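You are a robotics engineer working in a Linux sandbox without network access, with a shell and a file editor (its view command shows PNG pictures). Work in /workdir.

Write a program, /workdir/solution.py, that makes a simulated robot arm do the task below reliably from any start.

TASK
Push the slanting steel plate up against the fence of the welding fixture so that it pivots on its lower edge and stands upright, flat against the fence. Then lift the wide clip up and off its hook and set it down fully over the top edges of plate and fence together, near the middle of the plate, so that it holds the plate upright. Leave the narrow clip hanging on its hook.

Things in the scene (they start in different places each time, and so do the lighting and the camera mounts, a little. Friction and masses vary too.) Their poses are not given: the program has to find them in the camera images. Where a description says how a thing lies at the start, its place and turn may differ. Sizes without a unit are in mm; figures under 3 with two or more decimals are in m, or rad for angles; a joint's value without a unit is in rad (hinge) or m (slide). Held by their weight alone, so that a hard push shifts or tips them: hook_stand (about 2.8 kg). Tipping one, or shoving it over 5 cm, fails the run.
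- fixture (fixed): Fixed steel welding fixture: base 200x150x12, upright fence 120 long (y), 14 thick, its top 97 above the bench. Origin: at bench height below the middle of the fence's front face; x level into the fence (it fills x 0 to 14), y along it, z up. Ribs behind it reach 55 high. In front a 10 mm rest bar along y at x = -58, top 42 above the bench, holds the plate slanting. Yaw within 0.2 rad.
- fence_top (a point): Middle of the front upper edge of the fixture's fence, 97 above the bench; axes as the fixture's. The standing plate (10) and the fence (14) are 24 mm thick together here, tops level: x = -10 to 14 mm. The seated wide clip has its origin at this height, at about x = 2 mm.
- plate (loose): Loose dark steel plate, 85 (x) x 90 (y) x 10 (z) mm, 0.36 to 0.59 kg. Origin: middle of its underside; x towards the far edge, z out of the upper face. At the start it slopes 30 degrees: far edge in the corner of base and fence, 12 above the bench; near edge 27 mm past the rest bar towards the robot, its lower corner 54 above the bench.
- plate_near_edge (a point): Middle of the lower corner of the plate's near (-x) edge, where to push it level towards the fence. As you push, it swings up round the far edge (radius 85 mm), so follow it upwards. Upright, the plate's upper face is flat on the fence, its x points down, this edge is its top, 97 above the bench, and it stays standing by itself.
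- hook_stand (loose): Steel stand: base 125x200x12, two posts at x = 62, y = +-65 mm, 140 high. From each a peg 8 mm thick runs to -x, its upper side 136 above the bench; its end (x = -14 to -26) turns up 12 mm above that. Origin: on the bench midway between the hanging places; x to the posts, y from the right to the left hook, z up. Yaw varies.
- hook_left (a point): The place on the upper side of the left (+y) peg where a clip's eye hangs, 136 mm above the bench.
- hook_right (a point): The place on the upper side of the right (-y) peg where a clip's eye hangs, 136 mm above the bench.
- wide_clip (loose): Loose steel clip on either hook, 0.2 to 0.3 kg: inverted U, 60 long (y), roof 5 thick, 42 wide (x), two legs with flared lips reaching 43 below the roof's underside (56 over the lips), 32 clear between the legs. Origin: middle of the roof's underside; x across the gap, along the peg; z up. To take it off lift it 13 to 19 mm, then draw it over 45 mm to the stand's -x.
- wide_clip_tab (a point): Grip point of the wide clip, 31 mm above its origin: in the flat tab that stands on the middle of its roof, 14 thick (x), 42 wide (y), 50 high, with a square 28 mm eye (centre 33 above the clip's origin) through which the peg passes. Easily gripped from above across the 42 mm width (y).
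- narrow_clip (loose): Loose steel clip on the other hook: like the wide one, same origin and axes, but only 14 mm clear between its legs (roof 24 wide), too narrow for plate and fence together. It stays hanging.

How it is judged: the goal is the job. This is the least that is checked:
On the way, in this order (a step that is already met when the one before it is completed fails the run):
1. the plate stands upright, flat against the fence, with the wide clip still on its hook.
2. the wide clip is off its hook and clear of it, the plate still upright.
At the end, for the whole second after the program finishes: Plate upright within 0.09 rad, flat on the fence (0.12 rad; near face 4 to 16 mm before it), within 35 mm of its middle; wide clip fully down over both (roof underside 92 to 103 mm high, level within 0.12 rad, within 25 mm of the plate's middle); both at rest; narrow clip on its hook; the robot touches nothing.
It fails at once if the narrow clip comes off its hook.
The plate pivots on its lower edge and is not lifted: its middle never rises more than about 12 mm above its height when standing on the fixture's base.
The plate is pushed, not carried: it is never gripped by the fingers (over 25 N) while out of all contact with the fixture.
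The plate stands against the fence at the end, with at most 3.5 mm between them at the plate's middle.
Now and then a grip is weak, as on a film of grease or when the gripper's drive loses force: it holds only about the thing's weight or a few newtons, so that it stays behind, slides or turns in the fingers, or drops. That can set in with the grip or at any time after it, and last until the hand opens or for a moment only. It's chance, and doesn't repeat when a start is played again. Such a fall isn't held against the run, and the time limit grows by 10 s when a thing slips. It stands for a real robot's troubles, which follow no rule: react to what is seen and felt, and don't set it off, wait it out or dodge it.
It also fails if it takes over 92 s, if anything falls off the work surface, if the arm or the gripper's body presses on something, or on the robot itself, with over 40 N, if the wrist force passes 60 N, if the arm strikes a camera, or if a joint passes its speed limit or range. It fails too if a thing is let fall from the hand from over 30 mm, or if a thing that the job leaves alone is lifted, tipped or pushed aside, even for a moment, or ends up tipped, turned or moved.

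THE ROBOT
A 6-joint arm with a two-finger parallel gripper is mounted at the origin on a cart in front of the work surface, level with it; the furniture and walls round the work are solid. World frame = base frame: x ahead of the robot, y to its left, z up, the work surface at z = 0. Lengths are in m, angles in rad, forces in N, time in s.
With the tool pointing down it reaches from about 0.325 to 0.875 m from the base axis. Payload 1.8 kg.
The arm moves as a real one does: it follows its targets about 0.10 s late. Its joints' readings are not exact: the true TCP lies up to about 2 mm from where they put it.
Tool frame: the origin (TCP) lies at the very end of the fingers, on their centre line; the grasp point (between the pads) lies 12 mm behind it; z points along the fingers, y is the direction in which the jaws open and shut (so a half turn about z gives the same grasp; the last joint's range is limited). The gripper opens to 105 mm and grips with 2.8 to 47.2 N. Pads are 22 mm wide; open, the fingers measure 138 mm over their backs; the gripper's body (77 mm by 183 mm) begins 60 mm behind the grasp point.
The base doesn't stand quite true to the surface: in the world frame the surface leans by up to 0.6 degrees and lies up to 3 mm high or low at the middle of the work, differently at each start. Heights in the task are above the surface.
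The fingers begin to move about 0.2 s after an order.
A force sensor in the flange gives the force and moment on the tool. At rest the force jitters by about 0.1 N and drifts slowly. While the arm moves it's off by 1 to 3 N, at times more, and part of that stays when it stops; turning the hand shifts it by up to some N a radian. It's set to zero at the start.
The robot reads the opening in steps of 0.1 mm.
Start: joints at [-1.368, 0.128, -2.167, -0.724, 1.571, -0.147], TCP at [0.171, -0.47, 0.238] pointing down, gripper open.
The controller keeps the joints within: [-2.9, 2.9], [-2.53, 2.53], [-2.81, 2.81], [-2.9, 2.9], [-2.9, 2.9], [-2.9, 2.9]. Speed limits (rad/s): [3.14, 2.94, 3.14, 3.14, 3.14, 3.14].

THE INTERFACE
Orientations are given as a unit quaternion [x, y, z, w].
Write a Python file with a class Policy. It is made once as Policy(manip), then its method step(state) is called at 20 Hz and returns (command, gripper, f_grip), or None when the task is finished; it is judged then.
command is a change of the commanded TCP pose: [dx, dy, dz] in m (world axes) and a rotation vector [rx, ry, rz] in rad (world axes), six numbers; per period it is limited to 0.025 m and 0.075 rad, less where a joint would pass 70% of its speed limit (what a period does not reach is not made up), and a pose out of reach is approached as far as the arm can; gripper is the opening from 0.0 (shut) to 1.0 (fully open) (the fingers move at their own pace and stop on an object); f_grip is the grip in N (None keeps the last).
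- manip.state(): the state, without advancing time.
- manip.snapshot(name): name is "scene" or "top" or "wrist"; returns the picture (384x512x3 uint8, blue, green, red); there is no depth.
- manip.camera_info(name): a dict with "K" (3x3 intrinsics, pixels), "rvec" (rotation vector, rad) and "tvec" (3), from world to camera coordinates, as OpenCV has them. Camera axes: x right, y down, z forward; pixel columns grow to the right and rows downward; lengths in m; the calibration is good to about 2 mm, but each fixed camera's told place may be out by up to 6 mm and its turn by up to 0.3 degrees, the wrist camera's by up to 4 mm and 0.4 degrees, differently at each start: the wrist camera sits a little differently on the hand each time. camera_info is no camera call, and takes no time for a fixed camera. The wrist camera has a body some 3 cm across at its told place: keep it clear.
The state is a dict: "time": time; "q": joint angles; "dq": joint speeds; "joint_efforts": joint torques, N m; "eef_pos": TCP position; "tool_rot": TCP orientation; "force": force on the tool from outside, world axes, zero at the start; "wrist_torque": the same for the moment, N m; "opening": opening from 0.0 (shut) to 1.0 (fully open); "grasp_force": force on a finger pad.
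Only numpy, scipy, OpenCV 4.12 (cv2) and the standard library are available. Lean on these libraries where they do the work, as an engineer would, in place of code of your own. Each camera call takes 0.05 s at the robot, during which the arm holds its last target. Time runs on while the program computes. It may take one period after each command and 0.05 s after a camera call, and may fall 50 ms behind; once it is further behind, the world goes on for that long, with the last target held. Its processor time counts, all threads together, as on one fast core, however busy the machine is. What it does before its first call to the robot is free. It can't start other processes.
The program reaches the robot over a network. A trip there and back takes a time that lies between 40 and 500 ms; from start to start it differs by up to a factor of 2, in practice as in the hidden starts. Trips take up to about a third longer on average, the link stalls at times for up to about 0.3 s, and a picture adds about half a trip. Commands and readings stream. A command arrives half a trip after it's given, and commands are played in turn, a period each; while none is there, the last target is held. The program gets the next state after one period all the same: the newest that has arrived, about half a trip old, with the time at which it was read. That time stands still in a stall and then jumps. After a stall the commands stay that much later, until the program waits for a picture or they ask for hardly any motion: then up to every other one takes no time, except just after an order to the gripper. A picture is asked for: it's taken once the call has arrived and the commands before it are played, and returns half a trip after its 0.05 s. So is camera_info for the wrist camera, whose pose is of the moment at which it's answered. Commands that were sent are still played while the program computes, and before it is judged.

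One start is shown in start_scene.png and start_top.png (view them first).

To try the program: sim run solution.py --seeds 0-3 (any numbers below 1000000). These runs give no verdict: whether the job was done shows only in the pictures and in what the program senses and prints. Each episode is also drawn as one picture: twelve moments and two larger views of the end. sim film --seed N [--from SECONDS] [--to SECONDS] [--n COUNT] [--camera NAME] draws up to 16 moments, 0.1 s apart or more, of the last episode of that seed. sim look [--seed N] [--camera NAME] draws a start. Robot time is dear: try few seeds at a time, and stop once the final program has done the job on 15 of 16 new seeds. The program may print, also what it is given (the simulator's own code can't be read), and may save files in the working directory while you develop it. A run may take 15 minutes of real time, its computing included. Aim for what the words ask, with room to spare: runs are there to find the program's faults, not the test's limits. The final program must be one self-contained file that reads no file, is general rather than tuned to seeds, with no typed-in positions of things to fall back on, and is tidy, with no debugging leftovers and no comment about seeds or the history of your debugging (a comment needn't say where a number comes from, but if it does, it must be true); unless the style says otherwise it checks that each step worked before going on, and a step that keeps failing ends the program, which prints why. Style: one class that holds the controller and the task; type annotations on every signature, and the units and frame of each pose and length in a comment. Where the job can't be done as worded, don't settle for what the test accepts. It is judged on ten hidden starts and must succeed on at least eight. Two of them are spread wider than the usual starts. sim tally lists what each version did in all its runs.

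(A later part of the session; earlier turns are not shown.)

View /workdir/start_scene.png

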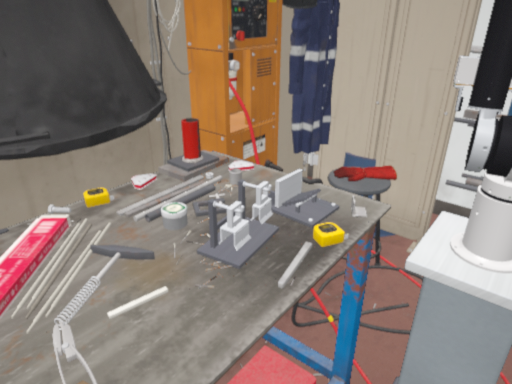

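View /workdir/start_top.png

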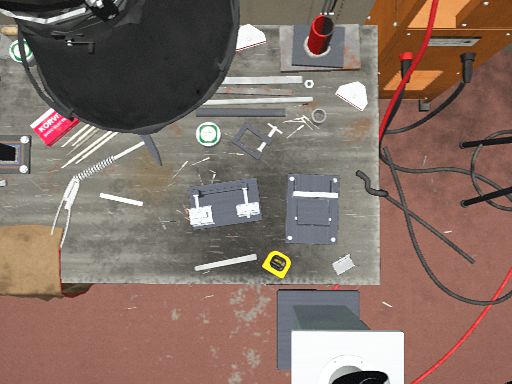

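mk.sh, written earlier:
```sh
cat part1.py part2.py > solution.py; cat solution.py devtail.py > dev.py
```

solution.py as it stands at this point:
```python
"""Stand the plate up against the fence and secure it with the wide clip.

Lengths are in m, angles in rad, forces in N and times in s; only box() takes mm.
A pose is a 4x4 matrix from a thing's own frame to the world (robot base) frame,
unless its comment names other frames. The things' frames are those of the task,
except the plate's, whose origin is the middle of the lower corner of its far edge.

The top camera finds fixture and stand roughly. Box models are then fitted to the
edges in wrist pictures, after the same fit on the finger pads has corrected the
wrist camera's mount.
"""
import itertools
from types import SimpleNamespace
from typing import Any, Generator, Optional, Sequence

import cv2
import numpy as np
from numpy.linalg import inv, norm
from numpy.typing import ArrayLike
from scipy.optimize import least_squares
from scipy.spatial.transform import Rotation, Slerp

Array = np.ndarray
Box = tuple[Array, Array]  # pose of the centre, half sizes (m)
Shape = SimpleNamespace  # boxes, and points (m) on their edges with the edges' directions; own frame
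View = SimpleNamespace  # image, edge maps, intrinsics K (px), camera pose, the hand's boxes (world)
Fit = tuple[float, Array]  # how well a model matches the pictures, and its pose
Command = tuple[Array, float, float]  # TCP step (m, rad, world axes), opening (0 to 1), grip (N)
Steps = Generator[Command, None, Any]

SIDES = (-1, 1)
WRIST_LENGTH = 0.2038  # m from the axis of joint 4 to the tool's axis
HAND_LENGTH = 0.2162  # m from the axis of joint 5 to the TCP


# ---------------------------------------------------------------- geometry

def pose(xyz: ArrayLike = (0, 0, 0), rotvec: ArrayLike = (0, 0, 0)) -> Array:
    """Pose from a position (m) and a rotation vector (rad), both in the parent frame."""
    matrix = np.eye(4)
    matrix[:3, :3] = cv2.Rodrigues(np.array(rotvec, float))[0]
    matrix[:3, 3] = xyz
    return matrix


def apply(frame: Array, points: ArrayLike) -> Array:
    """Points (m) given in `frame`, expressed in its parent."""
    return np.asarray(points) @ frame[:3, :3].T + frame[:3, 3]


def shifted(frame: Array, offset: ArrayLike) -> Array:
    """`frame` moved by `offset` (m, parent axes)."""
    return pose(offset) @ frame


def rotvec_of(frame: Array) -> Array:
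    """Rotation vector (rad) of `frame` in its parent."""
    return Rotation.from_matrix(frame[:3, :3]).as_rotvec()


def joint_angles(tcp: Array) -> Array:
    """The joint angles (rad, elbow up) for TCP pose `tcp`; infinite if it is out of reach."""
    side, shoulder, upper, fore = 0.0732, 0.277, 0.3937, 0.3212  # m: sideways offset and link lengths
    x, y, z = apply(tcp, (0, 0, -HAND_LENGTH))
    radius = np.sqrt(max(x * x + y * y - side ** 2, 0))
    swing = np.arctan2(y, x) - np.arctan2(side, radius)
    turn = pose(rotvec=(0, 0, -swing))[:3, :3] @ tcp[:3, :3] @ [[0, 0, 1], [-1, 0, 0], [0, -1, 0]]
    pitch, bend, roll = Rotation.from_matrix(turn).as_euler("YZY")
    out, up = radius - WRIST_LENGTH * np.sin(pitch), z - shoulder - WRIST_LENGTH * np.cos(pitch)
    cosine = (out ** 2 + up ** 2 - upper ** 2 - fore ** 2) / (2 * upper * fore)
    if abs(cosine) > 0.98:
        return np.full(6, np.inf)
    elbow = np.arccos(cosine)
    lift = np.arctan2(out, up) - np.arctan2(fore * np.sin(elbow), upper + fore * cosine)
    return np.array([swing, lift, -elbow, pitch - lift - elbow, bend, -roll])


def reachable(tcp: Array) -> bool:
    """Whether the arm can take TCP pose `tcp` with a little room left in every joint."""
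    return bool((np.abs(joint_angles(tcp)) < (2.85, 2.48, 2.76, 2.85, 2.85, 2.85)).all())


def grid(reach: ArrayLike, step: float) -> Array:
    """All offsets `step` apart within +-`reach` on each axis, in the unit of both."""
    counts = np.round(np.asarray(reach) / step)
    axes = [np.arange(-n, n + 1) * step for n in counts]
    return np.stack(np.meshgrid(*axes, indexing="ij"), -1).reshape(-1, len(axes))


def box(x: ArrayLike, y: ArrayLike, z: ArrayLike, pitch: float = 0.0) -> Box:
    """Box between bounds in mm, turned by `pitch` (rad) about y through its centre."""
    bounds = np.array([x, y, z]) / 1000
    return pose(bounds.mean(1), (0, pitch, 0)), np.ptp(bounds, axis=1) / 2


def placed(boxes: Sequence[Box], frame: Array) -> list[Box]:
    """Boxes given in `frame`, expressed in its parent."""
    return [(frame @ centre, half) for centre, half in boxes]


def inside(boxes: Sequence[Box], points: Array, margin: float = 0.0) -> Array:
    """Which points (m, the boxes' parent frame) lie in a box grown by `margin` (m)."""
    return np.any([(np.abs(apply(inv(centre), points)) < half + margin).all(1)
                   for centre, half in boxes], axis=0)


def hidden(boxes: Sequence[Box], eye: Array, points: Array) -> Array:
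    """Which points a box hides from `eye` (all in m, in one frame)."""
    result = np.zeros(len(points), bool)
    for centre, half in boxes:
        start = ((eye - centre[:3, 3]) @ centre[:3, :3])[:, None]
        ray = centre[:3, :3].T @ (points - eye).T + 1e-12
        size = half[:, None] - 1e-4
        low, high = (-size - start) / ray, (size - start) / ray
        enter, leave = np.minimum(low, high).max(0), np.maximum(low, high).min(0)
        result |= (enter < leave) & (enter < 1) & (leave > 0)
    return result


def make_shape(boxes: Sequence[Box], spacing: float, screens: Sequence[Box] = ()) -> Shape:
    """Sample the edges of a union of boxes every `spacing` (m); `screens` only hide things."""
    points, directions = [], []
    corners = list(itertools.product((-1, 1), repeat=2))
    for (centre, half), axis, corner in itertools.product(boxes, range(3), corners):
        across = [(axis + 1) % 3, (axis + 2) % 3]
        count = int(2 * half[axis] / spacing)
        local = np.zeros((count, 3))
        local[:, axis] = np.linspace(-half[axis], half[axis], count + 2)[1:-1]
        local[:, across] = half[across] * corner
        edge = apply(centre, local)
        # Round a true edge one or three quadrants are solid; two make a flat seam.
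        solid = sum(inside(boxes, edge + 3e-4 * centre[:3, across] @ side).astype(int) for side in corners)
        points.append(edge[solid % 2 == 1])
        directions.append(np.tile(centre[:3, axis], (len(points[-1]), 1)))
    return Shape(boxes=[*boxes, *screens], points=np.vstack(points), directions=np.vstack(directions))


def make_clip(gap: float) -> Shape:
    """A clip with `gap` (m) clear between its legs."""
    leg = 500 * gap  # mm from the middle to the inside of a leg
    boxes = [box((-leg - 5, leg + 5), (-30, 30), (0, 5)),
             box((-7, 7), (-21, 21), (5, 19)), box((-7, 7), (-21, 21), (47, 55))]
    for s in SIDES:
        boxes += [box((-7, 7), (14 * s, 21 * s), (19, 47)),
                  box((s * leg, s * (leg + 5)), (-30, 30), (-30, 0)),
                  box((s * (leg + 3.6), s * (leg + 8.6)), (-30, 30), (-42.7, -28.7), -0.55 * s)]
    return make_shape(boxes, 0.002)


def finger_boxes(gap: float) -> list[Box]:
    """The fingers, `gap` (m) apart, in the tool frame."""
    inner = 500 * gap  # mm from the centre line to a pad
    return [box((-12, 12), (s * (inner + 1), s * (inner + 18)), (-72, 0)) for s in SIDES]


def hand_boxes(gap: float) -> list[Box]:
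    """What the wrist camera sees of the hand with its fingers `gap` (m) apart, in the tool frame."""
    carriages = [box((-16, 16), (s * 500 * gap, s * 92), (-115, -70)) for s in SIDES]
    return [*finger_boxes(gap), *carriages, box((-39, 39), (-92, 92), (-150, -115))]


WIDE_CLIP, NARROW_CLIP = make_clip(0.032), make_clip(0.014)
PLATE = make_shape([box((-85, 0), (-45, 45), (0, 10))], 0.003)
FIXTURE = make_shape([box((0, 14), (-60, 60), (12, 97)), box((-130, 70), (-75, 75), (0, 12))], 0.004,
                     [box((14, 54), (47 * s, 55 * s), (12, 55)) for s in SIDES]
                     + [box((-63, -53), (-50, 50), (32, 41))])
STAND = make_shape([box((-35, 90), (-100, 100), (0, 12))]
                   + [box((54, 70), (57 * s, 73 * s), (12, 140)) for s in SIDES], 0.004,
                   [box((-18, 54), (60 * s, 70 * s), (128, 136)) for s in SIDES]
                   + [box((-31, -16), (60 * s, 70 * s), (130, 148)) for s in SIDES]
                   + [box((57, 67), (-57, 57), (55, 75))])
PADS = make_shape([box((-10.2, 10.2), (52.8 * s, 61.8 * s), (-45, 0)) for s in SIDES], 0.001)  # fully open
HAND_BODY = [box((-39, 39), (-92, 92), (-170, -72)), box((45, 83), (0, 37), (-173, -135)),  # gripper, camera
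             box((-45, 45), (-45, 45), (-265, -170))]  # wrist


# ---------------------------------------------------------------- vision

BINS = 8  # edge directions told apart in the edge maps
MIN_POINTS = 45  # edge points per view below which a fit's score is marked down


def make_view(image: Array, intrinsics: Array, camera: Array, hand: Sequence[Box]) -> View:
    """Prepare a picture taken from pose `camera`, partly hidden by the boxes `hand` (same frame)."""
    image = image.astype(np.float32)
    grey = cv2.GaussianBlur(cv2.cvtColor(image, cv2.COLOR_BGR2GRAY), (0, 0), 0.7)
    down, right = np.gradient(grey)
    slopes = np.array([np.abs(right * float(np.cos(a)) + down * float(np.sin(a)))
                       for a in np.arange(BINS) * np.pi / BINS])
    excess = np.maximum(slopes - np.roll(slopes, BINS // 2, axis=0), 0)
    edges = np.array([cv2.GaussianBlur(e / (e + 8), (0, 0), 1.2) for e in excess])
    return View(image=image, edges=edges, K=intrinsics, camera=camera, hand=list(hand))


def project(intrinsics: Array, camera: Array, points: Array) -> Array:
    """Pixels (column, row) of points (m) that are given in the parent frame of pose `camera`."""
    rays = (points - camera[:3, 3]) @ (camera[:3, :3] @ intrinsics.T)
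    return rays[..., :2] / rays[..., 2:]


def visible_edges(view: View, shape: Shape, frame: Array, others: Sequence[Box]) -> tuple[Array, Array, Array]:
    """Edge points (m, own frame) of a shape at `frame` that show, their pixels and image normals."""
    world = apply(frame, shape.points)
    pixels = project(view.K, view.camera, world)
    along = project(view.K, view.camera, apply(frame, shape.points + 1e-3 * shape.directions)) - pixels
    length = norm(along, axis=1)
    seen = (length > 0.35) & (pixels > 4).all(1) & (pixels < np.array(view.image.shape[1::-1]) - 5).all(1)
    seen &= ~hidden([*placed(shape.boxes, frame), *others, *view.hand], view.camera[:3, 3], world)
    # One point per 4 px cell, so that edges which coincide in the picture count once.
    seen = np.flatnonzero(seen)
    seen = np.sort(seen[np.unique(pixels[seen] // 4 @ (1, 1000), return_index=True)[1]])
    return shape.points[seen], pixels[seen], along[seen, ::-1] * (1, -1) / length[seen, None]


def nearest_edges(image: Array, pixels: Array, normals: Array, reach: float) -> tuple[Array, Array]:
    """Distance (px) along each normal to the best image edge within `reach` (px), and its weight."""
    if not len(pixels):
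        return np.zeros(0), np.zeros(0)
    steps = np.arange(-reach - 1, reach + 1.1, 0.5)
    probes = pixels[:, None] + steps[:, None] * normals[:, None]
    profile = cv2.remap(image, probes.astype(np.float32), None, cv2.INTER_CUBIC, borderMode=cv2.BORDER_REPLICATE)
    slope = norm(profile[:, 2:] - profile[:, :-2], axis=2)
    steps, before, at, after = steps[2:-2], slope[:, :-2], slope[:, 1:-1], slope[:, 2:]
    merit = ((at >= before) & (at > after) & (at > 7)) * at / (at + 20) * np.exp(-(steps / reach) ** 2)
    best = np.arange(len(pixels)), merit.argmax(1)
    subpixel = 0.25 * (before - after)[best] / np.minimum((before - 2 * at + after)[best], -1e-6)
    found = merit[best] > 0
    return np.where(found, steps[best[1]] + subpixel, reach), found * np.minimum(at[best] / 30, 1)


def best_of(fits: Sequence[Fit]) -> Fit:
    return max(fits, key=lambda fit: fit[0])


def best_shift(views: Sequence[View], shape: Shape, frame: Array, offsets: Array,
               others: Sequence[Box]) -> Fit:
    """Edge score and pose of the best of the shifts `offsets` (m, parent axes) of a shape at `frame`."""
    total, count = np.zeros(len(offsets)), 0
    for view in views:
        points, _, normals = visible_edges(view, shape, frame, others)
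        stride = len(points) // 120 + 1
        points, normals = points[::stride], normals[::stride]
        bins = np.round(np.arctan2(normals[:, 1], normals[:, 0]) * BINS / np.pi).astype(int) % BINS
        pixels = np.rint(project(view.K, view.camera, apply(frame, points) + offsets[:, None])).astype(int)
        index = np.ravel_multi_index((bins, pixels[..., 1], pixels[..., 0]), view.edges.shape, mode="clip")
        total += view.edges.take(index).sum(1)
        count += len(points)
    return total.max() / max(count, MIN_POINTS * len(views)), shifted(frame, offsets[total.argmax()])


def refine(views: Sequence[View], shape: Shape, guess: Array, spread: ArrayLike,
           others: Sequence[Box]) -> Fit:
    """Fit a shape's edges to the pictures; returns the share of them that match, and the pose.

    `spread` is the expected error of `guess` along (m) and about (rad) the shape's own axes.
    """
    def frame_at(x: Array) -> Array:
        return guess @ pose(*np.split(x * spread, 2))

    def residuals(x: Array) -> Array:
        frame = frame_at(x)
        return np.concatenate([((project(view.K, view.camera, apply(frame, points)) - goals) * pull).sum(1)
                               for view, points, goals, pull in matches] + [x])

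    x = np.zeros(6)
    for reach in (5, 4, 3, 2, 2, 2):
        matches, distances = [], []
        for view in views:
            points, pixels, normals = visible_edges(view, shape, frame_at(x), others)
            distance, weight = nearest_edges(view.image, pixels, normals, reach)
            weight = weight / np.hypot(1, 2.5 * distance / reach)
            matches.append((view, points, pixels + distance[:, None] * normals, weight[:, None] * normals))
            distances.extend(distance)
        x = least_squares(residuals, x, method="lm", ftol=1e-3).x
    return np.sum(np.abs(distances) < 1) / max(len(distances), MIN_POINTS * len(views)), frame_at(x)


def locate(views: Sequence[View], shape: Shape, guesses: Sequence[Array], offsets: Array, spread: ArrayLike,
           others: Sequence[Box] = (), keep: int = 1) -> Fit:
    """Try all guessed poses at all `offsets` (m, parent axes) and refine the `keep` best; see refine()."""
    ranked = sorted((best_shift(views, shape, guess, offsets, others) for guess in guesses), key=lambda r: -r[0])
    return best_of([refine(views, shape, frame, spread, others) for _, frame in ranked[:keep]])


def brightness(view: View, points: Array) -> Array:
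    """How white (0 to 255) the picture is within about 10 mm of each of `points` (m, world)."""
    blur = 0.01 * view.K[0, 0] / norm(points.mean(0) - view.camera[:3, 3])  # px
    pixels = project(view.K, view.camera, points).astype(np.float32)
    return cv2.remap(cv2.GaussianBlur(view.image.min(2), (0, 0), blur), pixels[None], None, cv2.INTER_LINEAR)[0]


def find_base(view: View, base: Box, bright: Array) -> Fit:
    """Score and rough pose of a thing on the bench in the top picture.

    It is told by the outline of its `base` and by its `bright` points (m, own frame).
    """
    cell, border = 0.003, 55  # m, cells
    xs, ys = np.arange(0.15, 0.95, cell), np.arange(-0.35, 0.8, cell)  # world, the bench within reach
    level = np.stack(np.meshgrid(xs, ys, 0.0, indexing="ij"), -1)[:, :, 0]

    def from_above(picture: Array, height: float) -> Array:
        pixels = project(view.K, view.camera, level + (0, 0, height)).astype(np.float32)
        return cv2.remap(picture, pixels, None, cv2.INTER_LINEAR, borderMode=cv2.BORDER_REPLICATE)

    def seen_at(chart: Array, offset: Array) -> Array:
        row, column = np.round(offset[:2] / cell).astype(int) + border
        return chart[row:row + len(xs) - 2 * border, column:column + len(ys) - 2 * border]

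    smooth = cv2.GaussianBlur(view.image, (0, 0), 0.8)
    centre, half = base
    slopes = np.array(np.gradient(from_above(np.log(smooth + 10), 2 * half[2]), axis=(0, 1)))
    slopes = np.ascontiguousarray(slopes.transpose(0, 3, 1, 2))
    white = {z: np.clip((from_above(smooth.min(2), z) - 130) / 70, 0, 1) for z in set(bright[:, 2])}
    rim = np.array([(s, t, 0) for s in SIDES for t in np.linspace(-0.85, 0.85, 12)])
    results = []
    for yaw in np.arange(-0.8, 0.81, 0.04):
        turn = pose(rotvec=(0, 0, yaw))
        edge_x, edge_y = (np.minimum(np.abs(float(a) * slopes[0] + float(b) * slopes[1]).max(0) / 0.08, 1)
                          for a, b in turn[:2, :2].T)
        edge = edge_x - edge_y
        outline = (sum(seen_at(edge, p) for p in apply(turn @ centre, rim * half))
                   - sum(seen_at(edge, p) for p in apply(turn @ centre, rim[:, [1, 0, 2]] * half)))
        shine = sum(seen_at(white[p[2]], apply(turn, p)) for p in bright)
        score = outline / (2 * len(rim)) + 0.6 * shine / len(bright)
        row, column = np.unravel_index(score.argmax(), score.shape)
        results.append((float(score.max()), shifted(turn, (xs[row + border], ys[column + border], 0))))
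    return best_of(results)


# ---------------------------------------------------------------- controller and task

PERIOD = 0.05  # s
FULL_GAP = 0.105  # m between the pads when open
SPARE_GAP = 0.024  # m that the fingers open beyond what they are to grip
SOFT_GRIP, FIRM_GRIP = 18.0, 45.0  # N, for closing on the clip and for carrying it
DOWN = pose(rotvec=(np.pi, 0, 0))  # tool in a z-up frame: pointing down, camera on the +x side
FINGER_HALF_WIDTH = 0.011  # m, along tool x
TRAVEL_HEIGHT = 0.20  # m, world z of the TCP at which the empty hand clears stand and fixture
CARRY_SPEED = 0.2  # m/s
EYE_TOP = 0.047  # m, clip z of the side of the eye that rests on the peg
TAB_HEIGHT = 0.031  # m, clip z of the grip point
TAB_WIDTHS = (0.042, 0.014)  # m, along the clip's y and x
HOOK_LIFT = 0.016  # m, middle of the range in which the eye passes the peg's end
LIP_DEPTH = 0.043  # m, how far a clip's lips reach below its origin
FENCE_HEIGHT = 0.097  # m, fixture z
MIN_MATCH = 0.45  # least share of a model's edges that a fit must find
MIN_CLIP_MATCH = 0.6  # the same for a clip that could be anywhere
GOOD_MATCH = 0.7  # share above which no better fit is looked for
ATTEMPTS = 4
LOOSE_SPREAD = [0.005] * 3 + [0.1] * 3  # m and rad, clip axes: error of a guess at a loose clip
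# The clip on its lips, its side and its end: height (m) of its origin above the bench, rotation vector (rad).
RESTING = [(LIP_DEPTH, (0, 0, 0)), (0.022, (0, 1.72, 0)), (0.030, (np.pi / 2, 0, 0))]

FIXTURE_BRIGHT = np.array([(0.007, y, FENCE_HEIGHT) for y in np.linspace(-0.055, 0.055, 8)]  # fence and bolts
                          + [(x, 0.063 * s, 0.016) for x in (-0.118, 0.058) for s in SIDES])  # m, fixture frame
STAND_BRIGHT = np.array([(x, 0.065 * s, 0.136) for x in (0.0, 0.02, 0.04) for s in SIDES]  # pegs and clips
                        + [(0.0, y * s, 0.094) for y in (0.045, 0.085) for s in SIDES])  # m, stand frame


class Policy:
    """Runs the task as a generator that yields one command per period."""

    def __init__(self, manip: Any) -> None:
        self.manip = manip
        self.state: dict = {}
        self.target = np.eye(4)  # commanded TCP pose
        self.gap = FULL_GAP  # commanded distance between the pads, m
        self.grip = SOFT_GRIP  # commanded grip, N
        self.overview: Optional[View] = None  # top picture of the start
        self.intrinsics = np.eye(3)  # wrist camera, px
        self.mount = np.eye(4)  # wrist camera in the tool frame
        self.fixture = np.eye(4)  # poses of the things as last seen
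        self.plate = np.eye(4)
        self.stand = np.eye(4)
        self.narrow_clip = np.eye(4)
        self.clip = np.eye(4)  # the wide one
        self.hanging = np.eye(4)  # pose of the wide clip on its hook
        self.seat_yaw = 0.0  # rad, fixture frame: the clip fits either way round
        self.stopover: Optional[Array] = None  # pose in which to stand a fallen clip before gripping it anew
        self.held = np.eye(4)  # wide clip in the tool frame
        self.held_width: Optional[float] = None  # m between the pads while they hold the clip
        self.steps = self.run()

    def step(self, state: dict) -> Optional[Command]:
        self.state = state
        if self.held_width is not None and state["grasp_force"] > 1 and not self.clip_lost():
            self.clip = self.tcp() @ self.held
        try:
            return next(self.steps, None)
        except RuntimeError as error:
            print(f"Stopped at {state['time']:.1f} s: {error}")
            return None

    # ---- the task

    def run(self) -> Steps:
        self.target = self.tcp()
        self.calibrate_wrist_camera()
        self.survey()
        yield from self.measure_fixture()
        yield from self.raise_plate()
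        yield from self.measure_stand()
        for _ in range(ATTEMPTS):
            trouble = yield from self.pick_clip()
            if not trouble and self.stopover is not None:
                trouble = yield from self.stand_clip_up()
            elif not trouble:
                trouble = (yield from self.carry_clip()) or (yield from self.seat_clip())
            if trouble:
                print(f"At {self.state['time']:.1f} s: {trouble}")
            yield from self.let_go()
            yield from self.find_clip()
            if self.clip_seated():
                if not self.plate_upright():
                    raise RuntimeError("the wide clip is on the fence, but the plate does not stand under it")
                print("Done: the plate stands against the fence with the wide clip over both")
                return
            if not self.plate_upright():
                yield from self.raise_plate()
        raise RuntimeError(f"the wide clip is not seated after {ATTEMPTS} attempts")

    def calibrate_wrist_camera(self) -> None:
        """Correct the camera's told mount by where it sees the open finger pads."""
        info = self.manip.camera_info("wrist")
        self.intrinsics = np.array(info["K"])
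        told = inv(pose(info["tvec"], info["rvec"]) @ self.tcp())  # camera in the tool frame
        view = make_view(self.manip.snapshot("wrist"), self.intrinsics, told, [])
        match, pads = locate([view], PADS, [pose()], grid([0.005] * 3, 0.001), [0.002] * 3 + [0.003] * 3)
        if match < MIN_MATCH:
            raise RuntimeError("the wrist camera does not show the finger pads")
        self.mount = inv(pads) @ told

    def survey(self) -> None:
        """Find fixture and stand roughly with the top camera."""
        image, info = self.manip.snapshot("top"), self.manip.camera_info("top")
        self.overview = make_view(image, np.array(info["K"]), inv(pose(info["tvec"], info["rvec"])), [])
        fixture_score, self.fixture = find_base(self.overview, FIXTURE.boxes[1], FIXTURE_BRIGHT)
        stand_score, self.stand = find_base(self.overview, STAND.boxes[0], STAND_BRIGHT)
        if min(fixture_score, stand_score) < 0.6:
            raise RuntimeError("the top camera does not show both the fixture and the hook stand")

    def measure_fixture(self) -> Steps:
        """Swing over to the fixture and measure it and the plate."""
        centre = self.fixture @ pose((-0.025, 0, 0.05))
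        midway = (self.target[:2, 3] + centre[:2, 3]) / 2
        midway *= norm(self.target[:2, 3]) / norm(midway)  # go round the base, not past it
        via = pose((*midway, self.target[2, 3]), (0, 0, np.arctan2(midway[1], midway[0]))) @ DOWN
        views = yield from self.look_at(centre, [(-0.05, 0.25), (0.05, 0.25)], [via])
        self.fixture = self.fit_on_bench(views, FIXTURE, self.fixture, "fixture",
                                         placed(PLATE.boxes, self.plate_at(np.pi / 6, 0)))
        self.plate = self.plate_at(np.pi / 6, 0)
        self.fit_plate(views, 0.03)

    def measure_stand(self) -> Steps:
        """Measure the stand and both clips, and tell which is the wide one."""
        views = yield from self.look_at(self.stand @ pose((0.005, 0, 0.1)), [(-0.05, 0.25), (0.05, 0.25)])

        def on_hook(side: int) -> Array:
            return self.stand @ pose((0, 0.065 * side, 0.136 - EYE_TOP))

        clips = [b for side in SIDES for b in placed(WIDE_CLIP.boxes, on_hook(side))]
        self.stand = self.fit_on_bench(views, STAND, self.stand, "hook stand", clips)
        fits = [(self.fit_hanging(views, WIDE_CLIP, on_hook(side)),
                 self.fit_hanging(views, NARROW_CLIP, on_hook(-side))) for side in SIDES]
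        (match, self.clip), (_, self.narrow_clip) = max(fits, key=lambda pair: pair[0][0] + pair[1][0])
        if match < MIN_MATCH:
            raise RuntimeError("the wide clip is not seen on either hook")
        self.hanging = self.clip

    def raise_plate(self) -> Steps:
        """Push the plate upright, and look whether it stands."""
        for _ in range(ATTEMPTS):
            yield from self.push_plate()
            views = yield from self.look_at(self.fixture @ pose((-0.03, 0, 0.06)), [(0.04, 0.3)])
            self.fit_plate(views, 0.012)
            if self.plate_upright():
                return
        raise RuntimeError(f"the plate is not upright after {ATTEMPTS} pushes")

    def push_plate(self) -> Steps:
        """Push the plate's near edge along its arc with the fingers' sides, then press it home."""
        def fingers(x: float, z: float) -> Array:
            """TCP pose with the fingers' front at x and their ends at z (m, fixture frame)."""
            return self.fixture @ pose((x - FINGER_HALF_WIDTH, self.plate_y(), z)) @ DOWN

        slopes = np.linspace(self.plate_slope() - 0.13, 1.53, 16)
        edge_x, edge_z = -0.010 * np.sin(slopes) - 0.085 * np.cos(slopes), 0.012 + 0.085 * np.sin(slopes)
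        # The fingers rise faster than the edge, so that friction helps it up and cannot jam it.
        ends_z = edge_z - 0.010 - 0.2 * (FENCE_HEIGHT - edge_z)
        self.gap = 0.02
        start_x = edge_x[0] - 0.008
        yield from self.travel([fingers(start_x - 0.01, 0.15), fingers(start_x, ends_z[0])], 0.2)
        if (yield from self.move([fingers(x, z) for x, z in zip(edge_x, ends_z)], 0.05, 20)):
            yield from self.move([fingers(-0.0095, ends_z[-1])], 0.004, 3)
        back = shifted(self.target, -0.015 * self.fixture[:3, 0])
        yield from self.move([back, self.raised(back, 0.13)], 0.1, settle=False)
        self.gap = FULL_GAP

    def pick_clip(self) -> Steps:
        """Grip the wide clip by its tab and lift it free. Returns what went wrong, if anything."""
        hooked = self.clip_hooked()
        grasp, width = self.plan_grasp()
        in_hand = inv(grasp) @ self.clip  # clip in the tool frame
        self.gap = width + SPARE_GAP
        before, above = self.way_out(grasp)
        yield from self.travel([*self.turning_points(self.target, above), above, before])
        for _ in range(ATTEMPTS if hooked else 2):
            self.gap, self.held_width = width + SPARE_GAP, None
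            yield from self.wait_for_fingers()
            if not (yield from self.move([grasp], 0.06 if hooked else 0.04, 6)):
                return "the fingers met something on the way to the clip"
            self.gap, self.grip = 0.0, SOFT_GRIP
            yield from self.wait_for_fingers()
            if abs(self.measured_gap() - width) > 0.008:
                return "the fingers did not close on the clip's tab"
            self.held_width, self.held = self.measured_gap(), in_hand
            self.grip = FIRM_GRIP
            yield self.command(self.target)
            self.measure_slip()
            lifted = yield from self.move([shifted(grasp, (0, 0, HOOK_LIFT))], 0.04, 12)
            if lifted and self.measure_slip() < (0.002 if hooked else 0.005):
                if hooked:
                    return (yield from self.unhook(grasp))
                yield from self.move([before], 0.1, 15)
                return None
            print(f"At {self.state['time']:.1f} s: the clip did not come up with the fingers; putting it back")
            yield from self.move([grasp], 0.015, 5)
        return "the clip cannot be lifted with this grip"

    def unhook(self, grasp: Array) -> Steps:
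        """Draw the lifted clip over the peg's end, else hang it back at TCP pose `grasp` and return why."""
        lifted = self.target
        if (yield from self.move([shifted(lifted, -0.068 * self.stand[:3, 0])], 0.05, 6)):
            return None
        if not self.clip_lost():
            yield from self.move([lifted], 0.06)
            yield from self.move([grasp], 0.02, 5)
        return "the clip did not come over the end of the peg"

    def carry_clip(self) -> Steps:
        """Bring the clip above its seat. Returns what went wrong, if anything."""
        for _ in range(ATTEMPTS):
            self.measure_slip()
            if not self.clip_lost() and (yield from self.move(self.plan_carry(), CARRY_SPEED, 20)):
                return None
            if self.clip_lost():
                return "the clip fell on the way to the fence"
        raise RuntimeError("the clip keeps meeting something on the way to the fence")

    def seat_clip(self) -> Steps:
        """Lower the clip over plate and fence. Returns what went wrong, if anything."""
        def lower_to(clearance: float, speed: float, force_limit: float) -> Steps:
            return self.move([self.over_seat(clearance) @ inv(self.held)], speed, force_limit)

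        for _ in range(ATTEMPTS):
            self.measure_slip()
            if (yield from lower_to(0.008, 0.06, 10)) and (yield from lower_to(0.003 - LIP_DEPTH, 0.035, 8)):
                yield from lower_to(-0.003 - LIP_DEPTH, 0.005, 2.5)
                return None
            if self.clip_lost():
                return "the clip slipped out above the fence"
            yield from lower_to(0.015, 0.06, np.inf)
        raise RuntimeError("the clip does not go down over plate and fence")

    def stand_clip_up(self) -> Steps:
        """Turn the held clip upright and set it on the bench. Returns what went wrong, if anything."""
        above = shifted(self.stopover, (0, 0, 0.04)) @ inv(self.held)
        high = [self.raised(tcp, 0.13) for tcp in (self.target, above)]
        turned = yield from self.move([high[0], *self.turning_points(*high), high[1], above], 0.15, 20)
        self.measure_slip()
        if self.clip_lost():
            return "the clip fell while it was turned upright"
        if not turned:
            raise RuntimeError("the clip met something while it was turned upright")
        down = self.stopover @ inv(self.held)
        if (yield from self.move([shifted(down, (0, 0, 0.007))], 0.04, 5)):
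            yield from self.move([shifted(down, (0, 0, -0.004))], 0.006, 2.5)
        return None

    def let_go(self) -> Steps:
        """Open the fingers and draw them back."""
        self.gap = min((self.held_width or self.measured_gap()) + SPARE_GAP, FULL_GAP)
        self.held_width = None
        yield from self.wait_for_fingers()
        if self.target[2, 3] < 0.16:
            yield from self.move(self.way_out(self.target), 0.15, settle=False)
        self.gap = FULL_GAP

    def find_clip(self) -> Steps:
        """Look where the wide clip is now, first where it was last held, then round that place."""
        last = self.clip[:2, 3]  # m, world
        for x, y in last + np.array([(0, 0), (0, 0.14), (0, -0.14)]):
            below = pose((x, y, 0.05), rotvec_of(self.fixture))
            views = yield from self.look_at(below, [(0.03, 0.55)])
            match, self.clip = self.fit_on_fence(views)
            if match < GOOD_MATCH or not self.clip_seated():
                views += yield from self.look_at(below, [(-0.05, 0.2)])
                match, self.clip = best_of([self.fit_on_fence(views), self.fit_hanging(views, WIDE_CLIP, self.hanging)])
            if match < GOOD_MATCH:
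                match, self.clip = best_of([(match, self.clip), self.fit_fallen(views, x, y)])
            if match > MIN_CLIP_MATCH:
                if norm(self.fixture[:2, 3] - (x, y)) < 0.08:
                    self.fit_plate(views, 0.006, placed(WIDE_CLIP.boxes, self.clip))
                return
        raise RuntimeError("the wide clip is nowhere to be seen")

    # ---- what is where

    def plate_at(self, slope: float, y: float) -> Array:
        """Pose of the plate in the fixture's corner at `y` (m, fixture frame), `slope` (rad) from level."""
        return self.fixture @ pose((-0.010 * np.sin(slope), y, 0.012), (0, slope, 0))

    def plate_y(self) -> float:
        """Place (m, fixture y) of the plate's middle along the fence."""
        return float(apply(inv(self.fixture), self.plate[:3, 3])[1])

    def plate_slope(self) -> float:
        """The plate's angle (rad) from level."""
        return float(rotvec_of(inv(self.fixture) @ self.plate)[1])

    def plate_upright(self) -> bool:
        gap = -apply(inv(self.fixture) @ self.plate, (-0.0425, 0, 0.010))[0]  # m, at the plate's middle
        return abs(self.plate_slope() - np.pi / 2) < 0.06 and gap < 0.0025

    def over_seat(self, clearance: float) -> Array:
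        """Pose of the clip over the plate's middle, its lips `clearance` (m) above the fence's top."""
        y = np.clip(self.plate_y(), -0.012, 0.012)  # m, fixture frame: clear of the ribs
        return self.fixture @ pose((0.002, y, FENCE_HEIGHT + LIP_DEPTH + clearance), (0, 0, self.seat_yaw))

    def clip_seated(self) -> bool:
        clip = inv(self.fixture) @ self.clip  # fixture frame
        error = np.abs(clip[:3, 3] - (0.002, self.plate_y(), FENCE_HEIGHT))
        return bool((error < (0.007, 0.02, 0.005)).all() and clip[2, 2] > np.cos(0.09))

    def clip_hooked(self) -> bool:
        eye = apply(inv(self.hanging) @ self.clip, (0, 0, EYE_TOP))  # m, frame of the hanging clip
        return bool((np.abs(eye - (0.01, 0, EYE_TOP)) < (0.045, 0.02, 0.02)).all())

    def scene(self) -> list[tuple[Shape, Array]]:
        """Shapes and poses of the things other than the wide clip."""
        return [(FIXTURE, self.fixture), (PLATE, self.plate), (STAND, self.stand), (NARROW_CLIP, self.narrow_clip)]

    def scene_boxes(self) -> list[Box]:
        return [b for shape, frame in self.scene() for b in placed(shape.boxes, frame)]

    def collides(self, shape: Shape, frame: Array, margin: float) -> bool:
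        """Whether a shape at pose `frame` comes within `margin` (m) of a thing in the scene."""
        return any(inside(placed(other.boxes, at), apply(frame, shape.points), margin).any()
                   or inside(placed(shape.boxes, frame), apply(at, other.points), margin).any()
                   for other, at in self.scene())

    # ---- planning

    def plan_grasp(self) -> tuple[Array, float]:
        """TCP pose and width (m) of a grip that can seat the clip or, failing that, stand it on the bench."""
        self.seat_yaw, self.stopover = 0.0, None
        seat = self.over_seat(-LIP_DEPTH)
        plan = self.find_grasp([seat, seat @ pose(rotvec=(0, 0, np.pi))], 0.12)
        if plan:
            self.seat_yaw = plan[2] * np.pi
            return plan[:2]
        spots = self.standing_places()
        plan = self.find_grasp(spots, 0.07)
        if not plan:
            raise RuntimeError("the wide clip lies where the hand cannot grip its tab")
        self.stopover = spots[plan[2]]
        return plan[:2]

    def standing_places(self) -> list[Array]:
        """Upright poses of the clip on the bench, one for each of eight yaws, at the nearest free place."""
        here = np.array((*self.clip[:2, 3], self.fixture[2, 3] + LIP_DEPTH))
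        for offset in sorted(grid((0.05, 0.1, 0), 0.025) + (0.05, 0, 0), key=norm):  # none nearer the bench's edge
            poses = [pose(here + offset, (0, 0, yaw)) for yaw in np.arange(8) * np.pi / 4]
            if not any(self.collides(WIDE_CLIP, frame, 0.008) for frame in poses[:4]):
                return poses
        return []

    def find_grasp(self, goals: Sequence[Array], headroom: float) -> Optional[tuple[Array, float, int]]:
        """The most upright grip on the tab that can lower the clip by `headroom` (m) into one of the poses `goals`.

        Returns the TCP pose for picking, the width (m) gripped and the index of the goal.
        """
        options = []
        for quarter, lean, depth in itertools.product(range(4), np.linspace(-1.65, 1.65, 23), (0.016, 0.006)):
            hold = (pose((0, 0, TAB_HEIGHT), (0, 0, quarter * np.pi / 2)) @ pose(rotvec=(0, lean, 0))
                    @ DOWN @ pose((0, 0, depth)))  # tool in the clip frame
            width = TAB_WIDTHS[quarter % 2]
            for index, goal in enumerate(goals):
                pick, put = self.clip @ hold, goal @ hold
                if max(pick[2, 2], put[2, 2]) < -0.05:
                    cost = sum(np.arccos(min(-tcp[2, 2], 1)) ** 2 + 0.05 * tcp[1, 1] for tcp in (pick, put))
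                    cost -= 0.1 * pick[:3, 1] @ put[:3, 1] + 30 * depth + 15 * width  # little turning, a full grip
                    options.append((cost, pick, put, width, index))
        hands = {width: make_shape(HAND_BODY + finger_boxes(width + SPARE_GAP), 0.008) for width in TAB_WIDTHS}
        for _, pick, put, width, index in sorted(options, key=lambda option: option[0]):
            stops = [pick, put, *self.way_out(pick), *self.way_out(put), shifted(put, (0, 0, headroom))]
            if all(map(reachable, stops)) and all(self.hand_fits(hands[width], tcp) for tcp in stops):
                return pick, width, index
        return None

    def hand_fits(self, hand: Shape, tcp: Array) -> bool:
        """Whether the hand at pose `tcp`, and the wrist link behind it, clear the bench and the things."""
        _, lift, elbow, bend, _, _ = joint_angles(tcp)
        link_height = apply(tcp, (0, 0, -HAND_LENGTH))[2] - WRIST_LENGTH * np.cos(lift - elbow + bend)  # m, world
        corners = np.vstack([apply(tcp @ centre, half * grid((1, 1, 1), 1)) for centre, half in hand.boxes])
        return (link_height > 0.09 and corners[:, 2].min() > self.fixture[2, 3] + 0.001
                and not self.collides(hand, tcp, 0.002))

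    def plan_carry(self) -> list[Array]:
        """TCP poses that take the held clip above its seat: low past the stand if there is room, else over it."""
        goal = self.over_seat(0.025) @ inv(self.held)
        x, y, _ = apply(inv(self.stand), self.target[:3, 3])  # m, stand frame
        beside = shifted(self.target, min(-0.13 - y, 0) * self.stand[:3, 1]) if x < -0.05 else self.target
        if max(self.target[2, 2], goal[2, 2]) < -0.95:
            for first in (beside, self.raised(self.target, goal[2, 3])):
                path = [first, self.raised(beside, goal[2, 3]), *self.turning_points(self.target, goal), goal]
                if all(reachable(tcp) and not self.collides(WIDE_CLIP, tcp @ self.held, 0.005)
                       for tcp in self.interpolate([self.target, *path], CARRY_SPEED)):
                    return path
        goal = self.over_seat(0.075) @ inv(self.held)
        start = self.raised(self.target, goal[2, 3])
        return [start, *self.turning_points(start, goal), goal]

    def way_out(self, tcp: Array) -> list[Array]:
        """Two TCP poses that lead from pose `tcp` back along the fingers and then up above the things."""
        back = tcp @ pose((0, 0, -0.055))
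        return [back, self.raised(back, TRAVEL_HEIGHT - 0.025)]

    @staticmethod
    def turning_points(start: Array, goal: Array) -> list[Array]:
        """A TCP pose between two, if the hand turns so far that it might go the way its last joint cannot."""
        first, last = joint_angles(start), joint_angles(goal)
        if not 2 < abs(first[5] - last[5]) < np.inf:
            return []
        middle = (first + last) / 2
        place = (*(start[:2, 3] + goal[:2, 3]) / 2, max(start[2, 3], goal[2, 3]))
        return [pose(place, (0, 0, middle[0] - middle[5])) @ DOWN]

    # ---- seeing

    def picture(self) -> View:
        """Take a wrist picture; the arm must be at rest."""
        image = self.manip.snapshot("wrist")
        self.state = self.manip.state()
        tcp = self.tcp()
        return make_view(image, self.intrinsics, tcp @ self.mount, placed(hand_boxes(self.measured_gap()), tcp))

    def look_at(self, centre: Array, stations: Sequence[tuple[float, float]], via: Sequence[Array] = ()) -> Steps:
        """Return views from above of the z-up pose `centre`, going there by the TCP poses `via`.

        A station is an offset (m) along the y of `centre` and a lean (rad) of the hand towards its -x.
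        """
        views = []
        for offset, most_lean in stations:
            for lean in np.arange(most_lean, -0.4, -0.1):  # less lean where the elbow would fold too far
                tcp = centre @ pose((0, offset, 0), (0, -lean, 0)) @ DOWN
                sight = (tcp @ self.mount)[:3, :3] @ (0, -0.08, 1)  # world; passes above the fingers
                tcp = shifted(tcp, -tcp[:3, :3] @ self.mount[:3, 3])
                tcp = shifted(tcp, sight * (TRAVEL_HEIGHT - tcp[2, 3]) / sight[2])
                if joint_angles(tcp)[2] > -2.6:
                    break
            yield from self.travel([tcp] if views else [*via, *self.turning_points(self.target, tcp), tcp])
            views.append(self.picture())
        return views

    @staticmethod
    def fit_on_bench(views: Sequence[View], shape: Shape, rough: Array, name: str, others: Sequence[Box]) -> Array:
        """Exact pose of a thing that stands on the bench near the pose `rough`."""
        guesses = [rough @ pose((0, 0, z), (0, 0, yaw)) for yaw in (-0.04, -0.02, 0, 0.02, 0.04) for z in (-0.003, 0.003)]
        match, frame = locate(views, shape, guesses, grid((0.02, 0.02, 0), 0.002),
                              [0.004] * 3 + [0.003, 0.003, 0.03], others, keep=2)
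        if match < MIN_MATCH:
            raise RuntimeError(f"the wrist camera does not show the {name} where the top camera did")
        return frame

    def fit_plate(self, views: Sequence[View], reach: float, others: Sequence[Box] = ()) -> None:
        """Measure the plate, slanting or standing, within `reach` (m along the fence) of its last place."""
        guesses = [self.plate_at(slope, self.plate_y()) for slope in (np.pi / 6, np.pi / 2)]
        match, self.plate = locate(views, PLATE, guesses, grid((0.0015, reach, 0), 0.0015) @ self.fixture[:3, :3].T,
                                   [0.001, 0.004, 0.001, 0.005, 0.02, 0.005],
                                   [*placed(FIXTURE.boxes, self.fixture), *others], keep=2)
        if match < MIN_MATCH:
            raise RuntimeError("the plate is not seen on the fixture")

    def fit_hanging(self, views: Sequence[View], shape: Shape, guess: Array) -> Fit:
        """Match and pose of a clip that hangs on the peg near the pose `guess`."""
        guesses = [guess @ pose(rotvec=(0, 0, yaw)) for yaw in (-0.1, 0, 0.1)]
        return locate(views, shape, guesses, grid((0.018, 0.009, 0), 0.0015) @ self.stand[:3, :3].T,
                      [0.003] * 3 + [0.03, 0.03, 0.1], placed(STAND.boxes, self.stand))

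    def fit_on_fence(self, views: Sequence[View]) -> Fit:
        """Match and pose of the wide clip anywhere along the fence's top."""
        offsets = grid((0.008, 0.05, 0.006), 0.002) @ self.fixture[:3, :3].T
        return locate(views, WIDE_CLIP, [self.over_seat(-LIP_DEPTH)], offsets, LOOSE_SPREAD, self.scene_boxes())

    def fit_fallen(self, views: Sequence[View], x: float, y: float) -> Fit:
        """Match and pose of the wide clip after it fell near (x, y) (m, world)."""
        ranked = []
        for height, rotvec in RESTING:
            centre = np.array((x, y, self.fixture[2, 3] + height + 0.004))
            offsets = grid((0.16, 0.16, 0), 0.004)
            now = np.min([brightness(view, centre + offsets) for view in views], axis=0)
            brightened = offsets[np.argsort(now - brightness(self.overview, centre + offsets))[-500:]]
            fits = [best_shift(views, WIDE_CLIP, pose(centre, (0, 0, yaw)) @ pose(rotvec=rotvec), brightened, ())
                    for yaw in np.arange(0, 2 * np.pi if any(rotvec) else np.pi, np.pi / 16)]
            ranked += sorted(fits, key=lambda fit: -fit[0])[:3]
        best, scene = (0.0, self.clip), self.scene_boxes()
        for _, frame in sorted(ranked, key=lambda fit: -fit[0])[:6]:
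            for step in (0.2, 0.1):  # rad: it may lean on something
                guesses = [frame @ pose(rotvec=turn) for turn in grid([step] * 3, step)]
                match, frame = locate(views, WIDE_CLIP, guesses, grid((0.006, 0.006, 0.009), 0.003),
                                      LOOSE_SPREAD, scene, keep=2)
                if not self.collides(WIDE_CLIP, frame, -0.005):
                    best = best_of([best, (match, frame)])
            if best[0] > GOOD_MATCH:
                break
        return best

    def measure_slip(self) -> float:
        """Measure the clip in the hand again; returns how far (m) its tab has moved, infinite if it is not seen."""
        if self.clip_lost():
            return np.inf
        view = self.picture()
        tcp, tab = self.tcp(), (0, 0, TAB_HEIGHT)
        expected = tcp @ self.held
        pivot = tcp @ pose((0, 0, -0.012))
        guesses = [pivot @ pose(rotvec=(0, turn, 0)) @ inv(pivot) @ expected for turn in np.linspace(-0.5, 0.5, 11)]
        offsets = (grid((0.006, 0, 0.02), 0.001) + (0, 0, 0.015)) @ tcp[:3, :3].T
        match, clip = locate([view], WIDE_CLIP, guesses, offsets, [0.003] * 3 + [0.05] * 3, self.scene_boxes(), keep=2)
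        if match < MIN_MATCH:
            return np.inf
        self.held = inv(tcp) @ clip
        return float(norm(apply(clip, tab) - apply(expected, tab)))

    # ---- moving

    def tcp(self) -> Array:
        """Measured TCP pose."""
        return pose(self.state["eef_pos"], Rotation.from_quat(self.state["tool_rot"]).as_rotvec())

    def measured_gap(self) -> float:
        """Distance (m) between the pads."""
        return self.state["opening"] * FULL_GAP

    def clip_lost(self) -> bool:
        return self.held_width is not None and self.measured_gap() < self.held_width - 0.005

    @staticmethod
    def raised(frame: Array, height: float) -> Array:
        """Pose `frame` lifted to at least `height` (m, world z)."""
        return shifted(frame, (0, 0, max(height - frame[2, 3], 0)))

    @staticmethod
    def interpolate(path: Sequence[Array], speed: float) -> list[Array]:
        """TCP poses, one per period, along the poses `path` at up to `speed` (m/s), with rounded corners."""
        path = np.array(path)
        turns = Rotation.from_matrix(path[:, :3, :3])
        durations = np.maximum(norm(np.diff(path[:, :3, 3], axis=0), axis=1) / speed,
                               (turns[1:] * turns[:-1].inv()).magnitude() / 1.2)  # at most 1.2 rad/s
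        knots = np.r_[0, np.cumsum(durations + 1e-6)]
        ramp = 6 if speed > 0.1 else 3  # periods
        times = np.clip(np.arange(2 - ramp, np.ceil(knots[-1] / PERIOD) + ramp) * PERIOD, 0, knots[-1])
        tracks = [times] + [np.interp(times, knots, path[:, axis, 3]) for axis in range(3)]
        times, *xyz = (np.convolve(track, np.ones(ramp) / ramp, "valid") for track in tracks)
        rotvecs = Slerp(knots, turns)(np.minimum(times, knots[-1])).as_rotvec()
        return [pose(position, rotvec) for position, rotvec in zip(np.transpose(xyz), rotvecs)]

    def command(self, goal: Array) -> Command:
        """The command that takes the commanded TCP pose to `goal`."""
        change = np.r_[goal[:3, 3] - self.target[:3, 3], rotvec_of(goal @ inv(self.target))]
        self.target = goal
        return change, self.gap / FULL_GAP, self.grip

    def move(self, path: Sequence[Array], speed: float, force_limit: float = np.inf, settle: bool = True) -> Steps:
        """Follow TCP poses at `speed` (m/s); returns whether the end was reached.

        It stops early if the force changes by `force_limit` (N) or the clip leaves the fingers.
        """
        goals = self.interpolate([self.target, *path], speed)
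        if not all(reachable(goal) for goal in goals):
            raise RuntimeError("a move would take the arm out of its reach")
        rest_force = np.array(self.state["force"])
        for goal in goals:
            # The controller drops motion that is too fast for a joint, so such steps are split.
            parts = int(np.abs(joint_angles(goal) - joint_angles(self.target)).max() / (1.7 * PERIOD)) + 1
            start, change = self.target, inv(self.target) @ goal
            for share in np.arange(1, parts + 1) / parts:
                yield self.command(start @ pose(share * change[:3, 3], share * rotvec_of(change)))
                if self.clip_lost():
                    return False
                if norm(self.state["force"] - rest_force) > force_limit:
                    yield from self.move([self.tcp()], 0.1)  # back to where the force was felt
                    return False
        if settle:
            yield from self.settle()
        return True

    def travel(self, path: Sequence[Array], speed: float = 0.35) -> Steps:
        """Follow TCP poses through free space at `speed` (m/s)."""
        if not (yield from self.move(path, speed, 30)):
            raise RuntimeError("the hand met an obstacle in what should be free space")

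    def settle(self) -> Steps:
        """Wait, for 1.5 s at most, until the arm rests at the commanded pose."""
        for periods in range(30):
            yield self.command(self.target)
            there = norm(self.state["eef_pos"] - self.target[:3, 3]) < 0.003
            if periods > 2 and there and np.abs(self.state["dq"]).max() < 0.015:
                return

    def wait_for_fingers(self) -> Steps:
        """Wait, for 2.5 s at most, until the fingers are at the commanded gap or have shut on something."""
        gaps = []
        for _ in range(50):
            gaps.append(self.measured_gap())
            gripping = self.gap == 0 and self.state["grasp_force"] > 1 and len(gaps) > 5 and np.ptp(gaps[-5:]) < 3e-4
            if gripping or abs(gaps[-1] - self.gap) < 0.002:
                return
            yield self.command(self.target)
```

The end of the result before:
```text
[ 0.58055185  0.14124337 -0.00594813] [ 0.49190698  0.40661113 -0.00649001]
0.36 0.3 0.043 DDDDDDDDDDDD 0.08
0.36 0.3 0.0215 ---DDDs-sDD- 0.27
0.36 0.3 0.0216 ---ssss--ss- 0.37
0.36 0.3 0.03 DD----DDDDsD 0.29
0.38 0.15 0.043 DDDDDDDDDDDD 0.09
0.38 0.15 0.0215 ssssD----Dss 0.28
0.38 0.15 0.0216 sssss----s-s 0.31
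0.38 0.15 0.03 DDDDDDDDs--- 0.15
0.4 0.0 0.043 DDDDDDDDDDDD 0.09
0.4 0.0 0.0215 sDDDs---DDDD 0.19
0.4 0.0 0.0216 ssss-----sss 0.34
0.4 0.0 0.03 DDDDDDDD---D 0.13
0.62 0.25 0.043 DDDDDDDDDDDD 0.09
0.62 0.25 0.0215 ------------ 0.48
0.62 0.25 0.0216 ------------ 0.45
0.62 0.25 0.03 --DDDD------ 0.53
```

```bash
cd /workdir; sed -i 's/(0.016, 0.006))/(0.016, 0.008, 0.002))/' part2.py; sh mk.sh; sim run drop.py --seeds 10-12;  sim run drop.py --seeds 15-17
```

```text
seed 10: ran (34.5 s, 1.93 s of it while the program computed)
  peaks (forces smoothed over 0.04 s; joint_speed as a share of its limit): {'wrist_N': 15.79, 'joint_speed': 0.39}
  printed:
    /workdir/d/r219738024395.pkl
    grasp 0.042 z [   0.2   -0.1 -100. ] [ 0.7  0.8 -1.7 -0.9  1.6  1. ] 0.0
    FORCED 26.8 [369.2 315.8 175.4]
    At 27.8 s: the clip fell on the way to the fence
    28.7-32.1 found [582.9 195.1  17.8] up [-95.7   0.1 -29.1] z [ 94.4 -15.6 -29.1] [0.0, 0.26, 0.85, 0.86]
    Stopped at 31.8 s: the wide clip lies where the hand cannot grip its tab
    END clip [-69.  144.5  21.1] [  23.8 1857.8  -17.6] plate [-9.6 -8.6 11.7] [   0.6 1571.8    0.9]
seed 11: ran (57.31 s, 2.17 s of it while the program computed)
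  peaks (forces smoothed over 0.04 s; joint_speed as a share of its limit): {'wrist_N': 20.44, 'joint_speed': 0.46}
  printed:
    /workdir/d/r219738177259.pkl
    grasp 0.042 z [   0.5   -1.7 -100. ] [ 0.6  0.8 -1.7 -0.9  1.6  0.9] 0.0
    FORCED 27.9667 [392.7 295.5 162.2]
    At 28.9 s: the clip fell on the way to the fence
    29.9-34.1 found [486.  267.   43.8] up [  1.5 -20.6  97.8] z [-2.4 20.5 97.8] [0.44, 0.24, 0.88, 0.89]
    grasp 0.014 z [  1.1   9.3 -99.6] [ 0.4  0.7 -2.2 -1.4  1.7 -1.3] 0.0
       41.3 slip 2.6 held [ -8.3   0.3 -16.2] [ -225.6   231.8 -1558.3] 12.9 45.0
    53.0-55.8 found [586.9 150.7  92.3] up [  1.4  -1.  100. ] z [ -1.2   1.2 100. ] [0.87, 0.85, 0.91, 0.98]
    Done: the plate stands against the fence with the wide clip over both
    END clip [ 4.5 10.2 98.3] [ -8.6 -13.3  -4.5] plate [-9.8 10.5 12. ] [  -0.7 1575.4   -0.5]
seed 12: ran (47.46 s, 5.37 s of it while the program computed)
  peaks (forces smoothed over 0.04 s; joint_speed as a share of its limit): {'wrist_N': 15.41, 'joint_speed': 0.37}
  printed:
    /workdir/d/r219738074747.pkl
    grasp 0.042 z [   1.2    0.  -100. ] [ 0.6  0.6 -2.  -1.1  1.6  0.3] 0.0
       21.2 slip 17.6 held [ -1.2   0.1 -32.7] [ 1.5 24.  -0.4] 41.7 18.6
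    At 21.2 s: the clip did not come up with the fingers; putting it back
       26.0 slip 17.0 held [ -0.6   0.1 -32.7] [ 1.3 22.5  0.6] 41.7 18.0
    At 26.0 s: the clip did not come up with the fingers; putting it back
    FORCED 34.1833 [393.1 296.  159.1]
    At 35.0 s: the clip fell on the way to the fence
    Stopped at 43.5 s: a move would take the arm out of its reach
    END clip [-58.  176.5  29.7] [-324.7  345.6 2950.1] plate [-9.7 -6.3 11.4] [  -0.7 1565.8    2.3]
seed 10 drawn, picture: /workdir/pics/film_20_10.png
seed 11 drawn, picture: /workdir/pics/film_20_11.png
seed 12 drawn, picture: /workdir/pics/film_20_12.png
3 run
seed 15: ran (33.93 s, 2.56 s of it while the program computed)
  peaks (forces smoothed over 0.04 s; joint_speed as a share of its limit): {'wrist_N': 9.39, 'joint_speed': 0.45}
  printed:
    /workdir/d/r219851985713.pkl
    grasp 0.042 z [   0.6    1.  -100. ] [ 0.7  0.7 -1.9 -1.   1.6  0.2] 0.0
    FORCED 25.7667 [462.8 269.4 119.5]
    At 26.6 s: the clip fell on the way to the fence
    27.4-31.0 found [487.  284.4  23.9] up [ -1.1 100.    0.9] z [-77.5  63.2   0.9] [0.13, 0.22, 0.92, 0.93]
    Stopped at 30.7 s: the wide clip lies where the hand cannot grip its tab
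    END clip [-172.7  208.9   29. ] [  937.9 -1565.7 -1577. ] plate [-9.6 -9.3 11.7] [   0.7 1569.8    0.9]
seed 16: ran (32.96 s, 2.65 s of it while the program computed)
  peaks (forces smoothed over 0.04 s; joint_speed as a share of its limit): {'wrist_N': 10.92, 'joint_speed': 0.42}
  printed:
    /workdir/d/r219852167866.pkl
    grasp 0.042 z [   0.4   -0.6 -100. ] [ 0.3  0.6 -2.1 -1.1  1.6  0.7] 0.0
    FORCED 25.05 [407.8 219.7 132.5]
    At 25.9 s: the clip fell on the way to the fence
    26.6-29.9 found [466.8 116.8  43.4] up [ -0.1  98.6 -16.8] z [ -0.5 -98.6 -16.8] [0.41, 0.43, 0.83, 0.84]
    Stopped at 29.6 s: the wide clip lies where the hand cannot grip its tab
    END clip [-80.8  61.7  41.6] [1741.2   42.4   44.6] plate [ -9.8 -11.3  11.8] [  -0.2 1571.9    0.9]
seed 17: ran (59.33 s, 2.41 s of it while the program computed)
  peaks (forces smoothed over 0.04 s; joint_speed as a share of its limit): {'wrist_N': 13.64, 'joint_speed': 0.45}
  printed:
    /workdir/d/r219852250721.pkl
    grasp 0.042 z [   1.3    0.4 -100. ] [ 0.6  0.6 -2.  -1.   1.6  0.5] 0.0
       22.6 slip 17.5 held [ -1.4   0.  -33.2] [-0.4 28.7 -2.8] 41.7 23.5
    At 22.6 s: the clip did not come up with the fingers; putting it back
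       27.0 slip 2.0 held [ -1.7   0.4 -16.9] [14.4 28.8  0.7] 41.6 44.9
    FORCED 30.5083 [410.9 377.6 120.9]
    At 32.0 s: the clip fell on the way to the fence
    33.5-37.4 found [410.  386.7  44.3] up [  1.6   0.8 100. ] z [ -1.5  -0.9 100. ] [0.0, 0.24, 0.91, 0.9]
    grasp 0.042 z [ 16.4   2.2 -98.6] [ 0.7  0.8 -2.2 -1.5  1.5  0.6] 0.0
       42.8 slip 3.1 held [ -5.7   0.1 -17.6] [  1.9 174.7   1.6] 41.6 45.0
       46.0 slip 5.0 held [ -7.4  -0.  -22.3] [ -1.9 177.9  -0.2] 41.6 45.0
    55.7-57.8 found [605.2  44.8  92.9] up [  1.    0.7 100. ] z [ -1.   -0.6 100. ] [0.76, 0.74, 0.85, 1.0]
    Done: the plate stands against the fence with the wide clip over both
    END clip [ 5.1 -3.8 96.4] [  3.4 -13.5  -1.5] plate [-8.1 -2.8 12.1] [  -0.6 1555.6    0.2]
seed 15 drawn, picture: /workdir/pics/film_23_15.png
seed 16 drawn, picture: /workdir/pics/film_23_16.png
seed 17 drawn, picture: /workdir/pics/film_23_17.png
3 run
```

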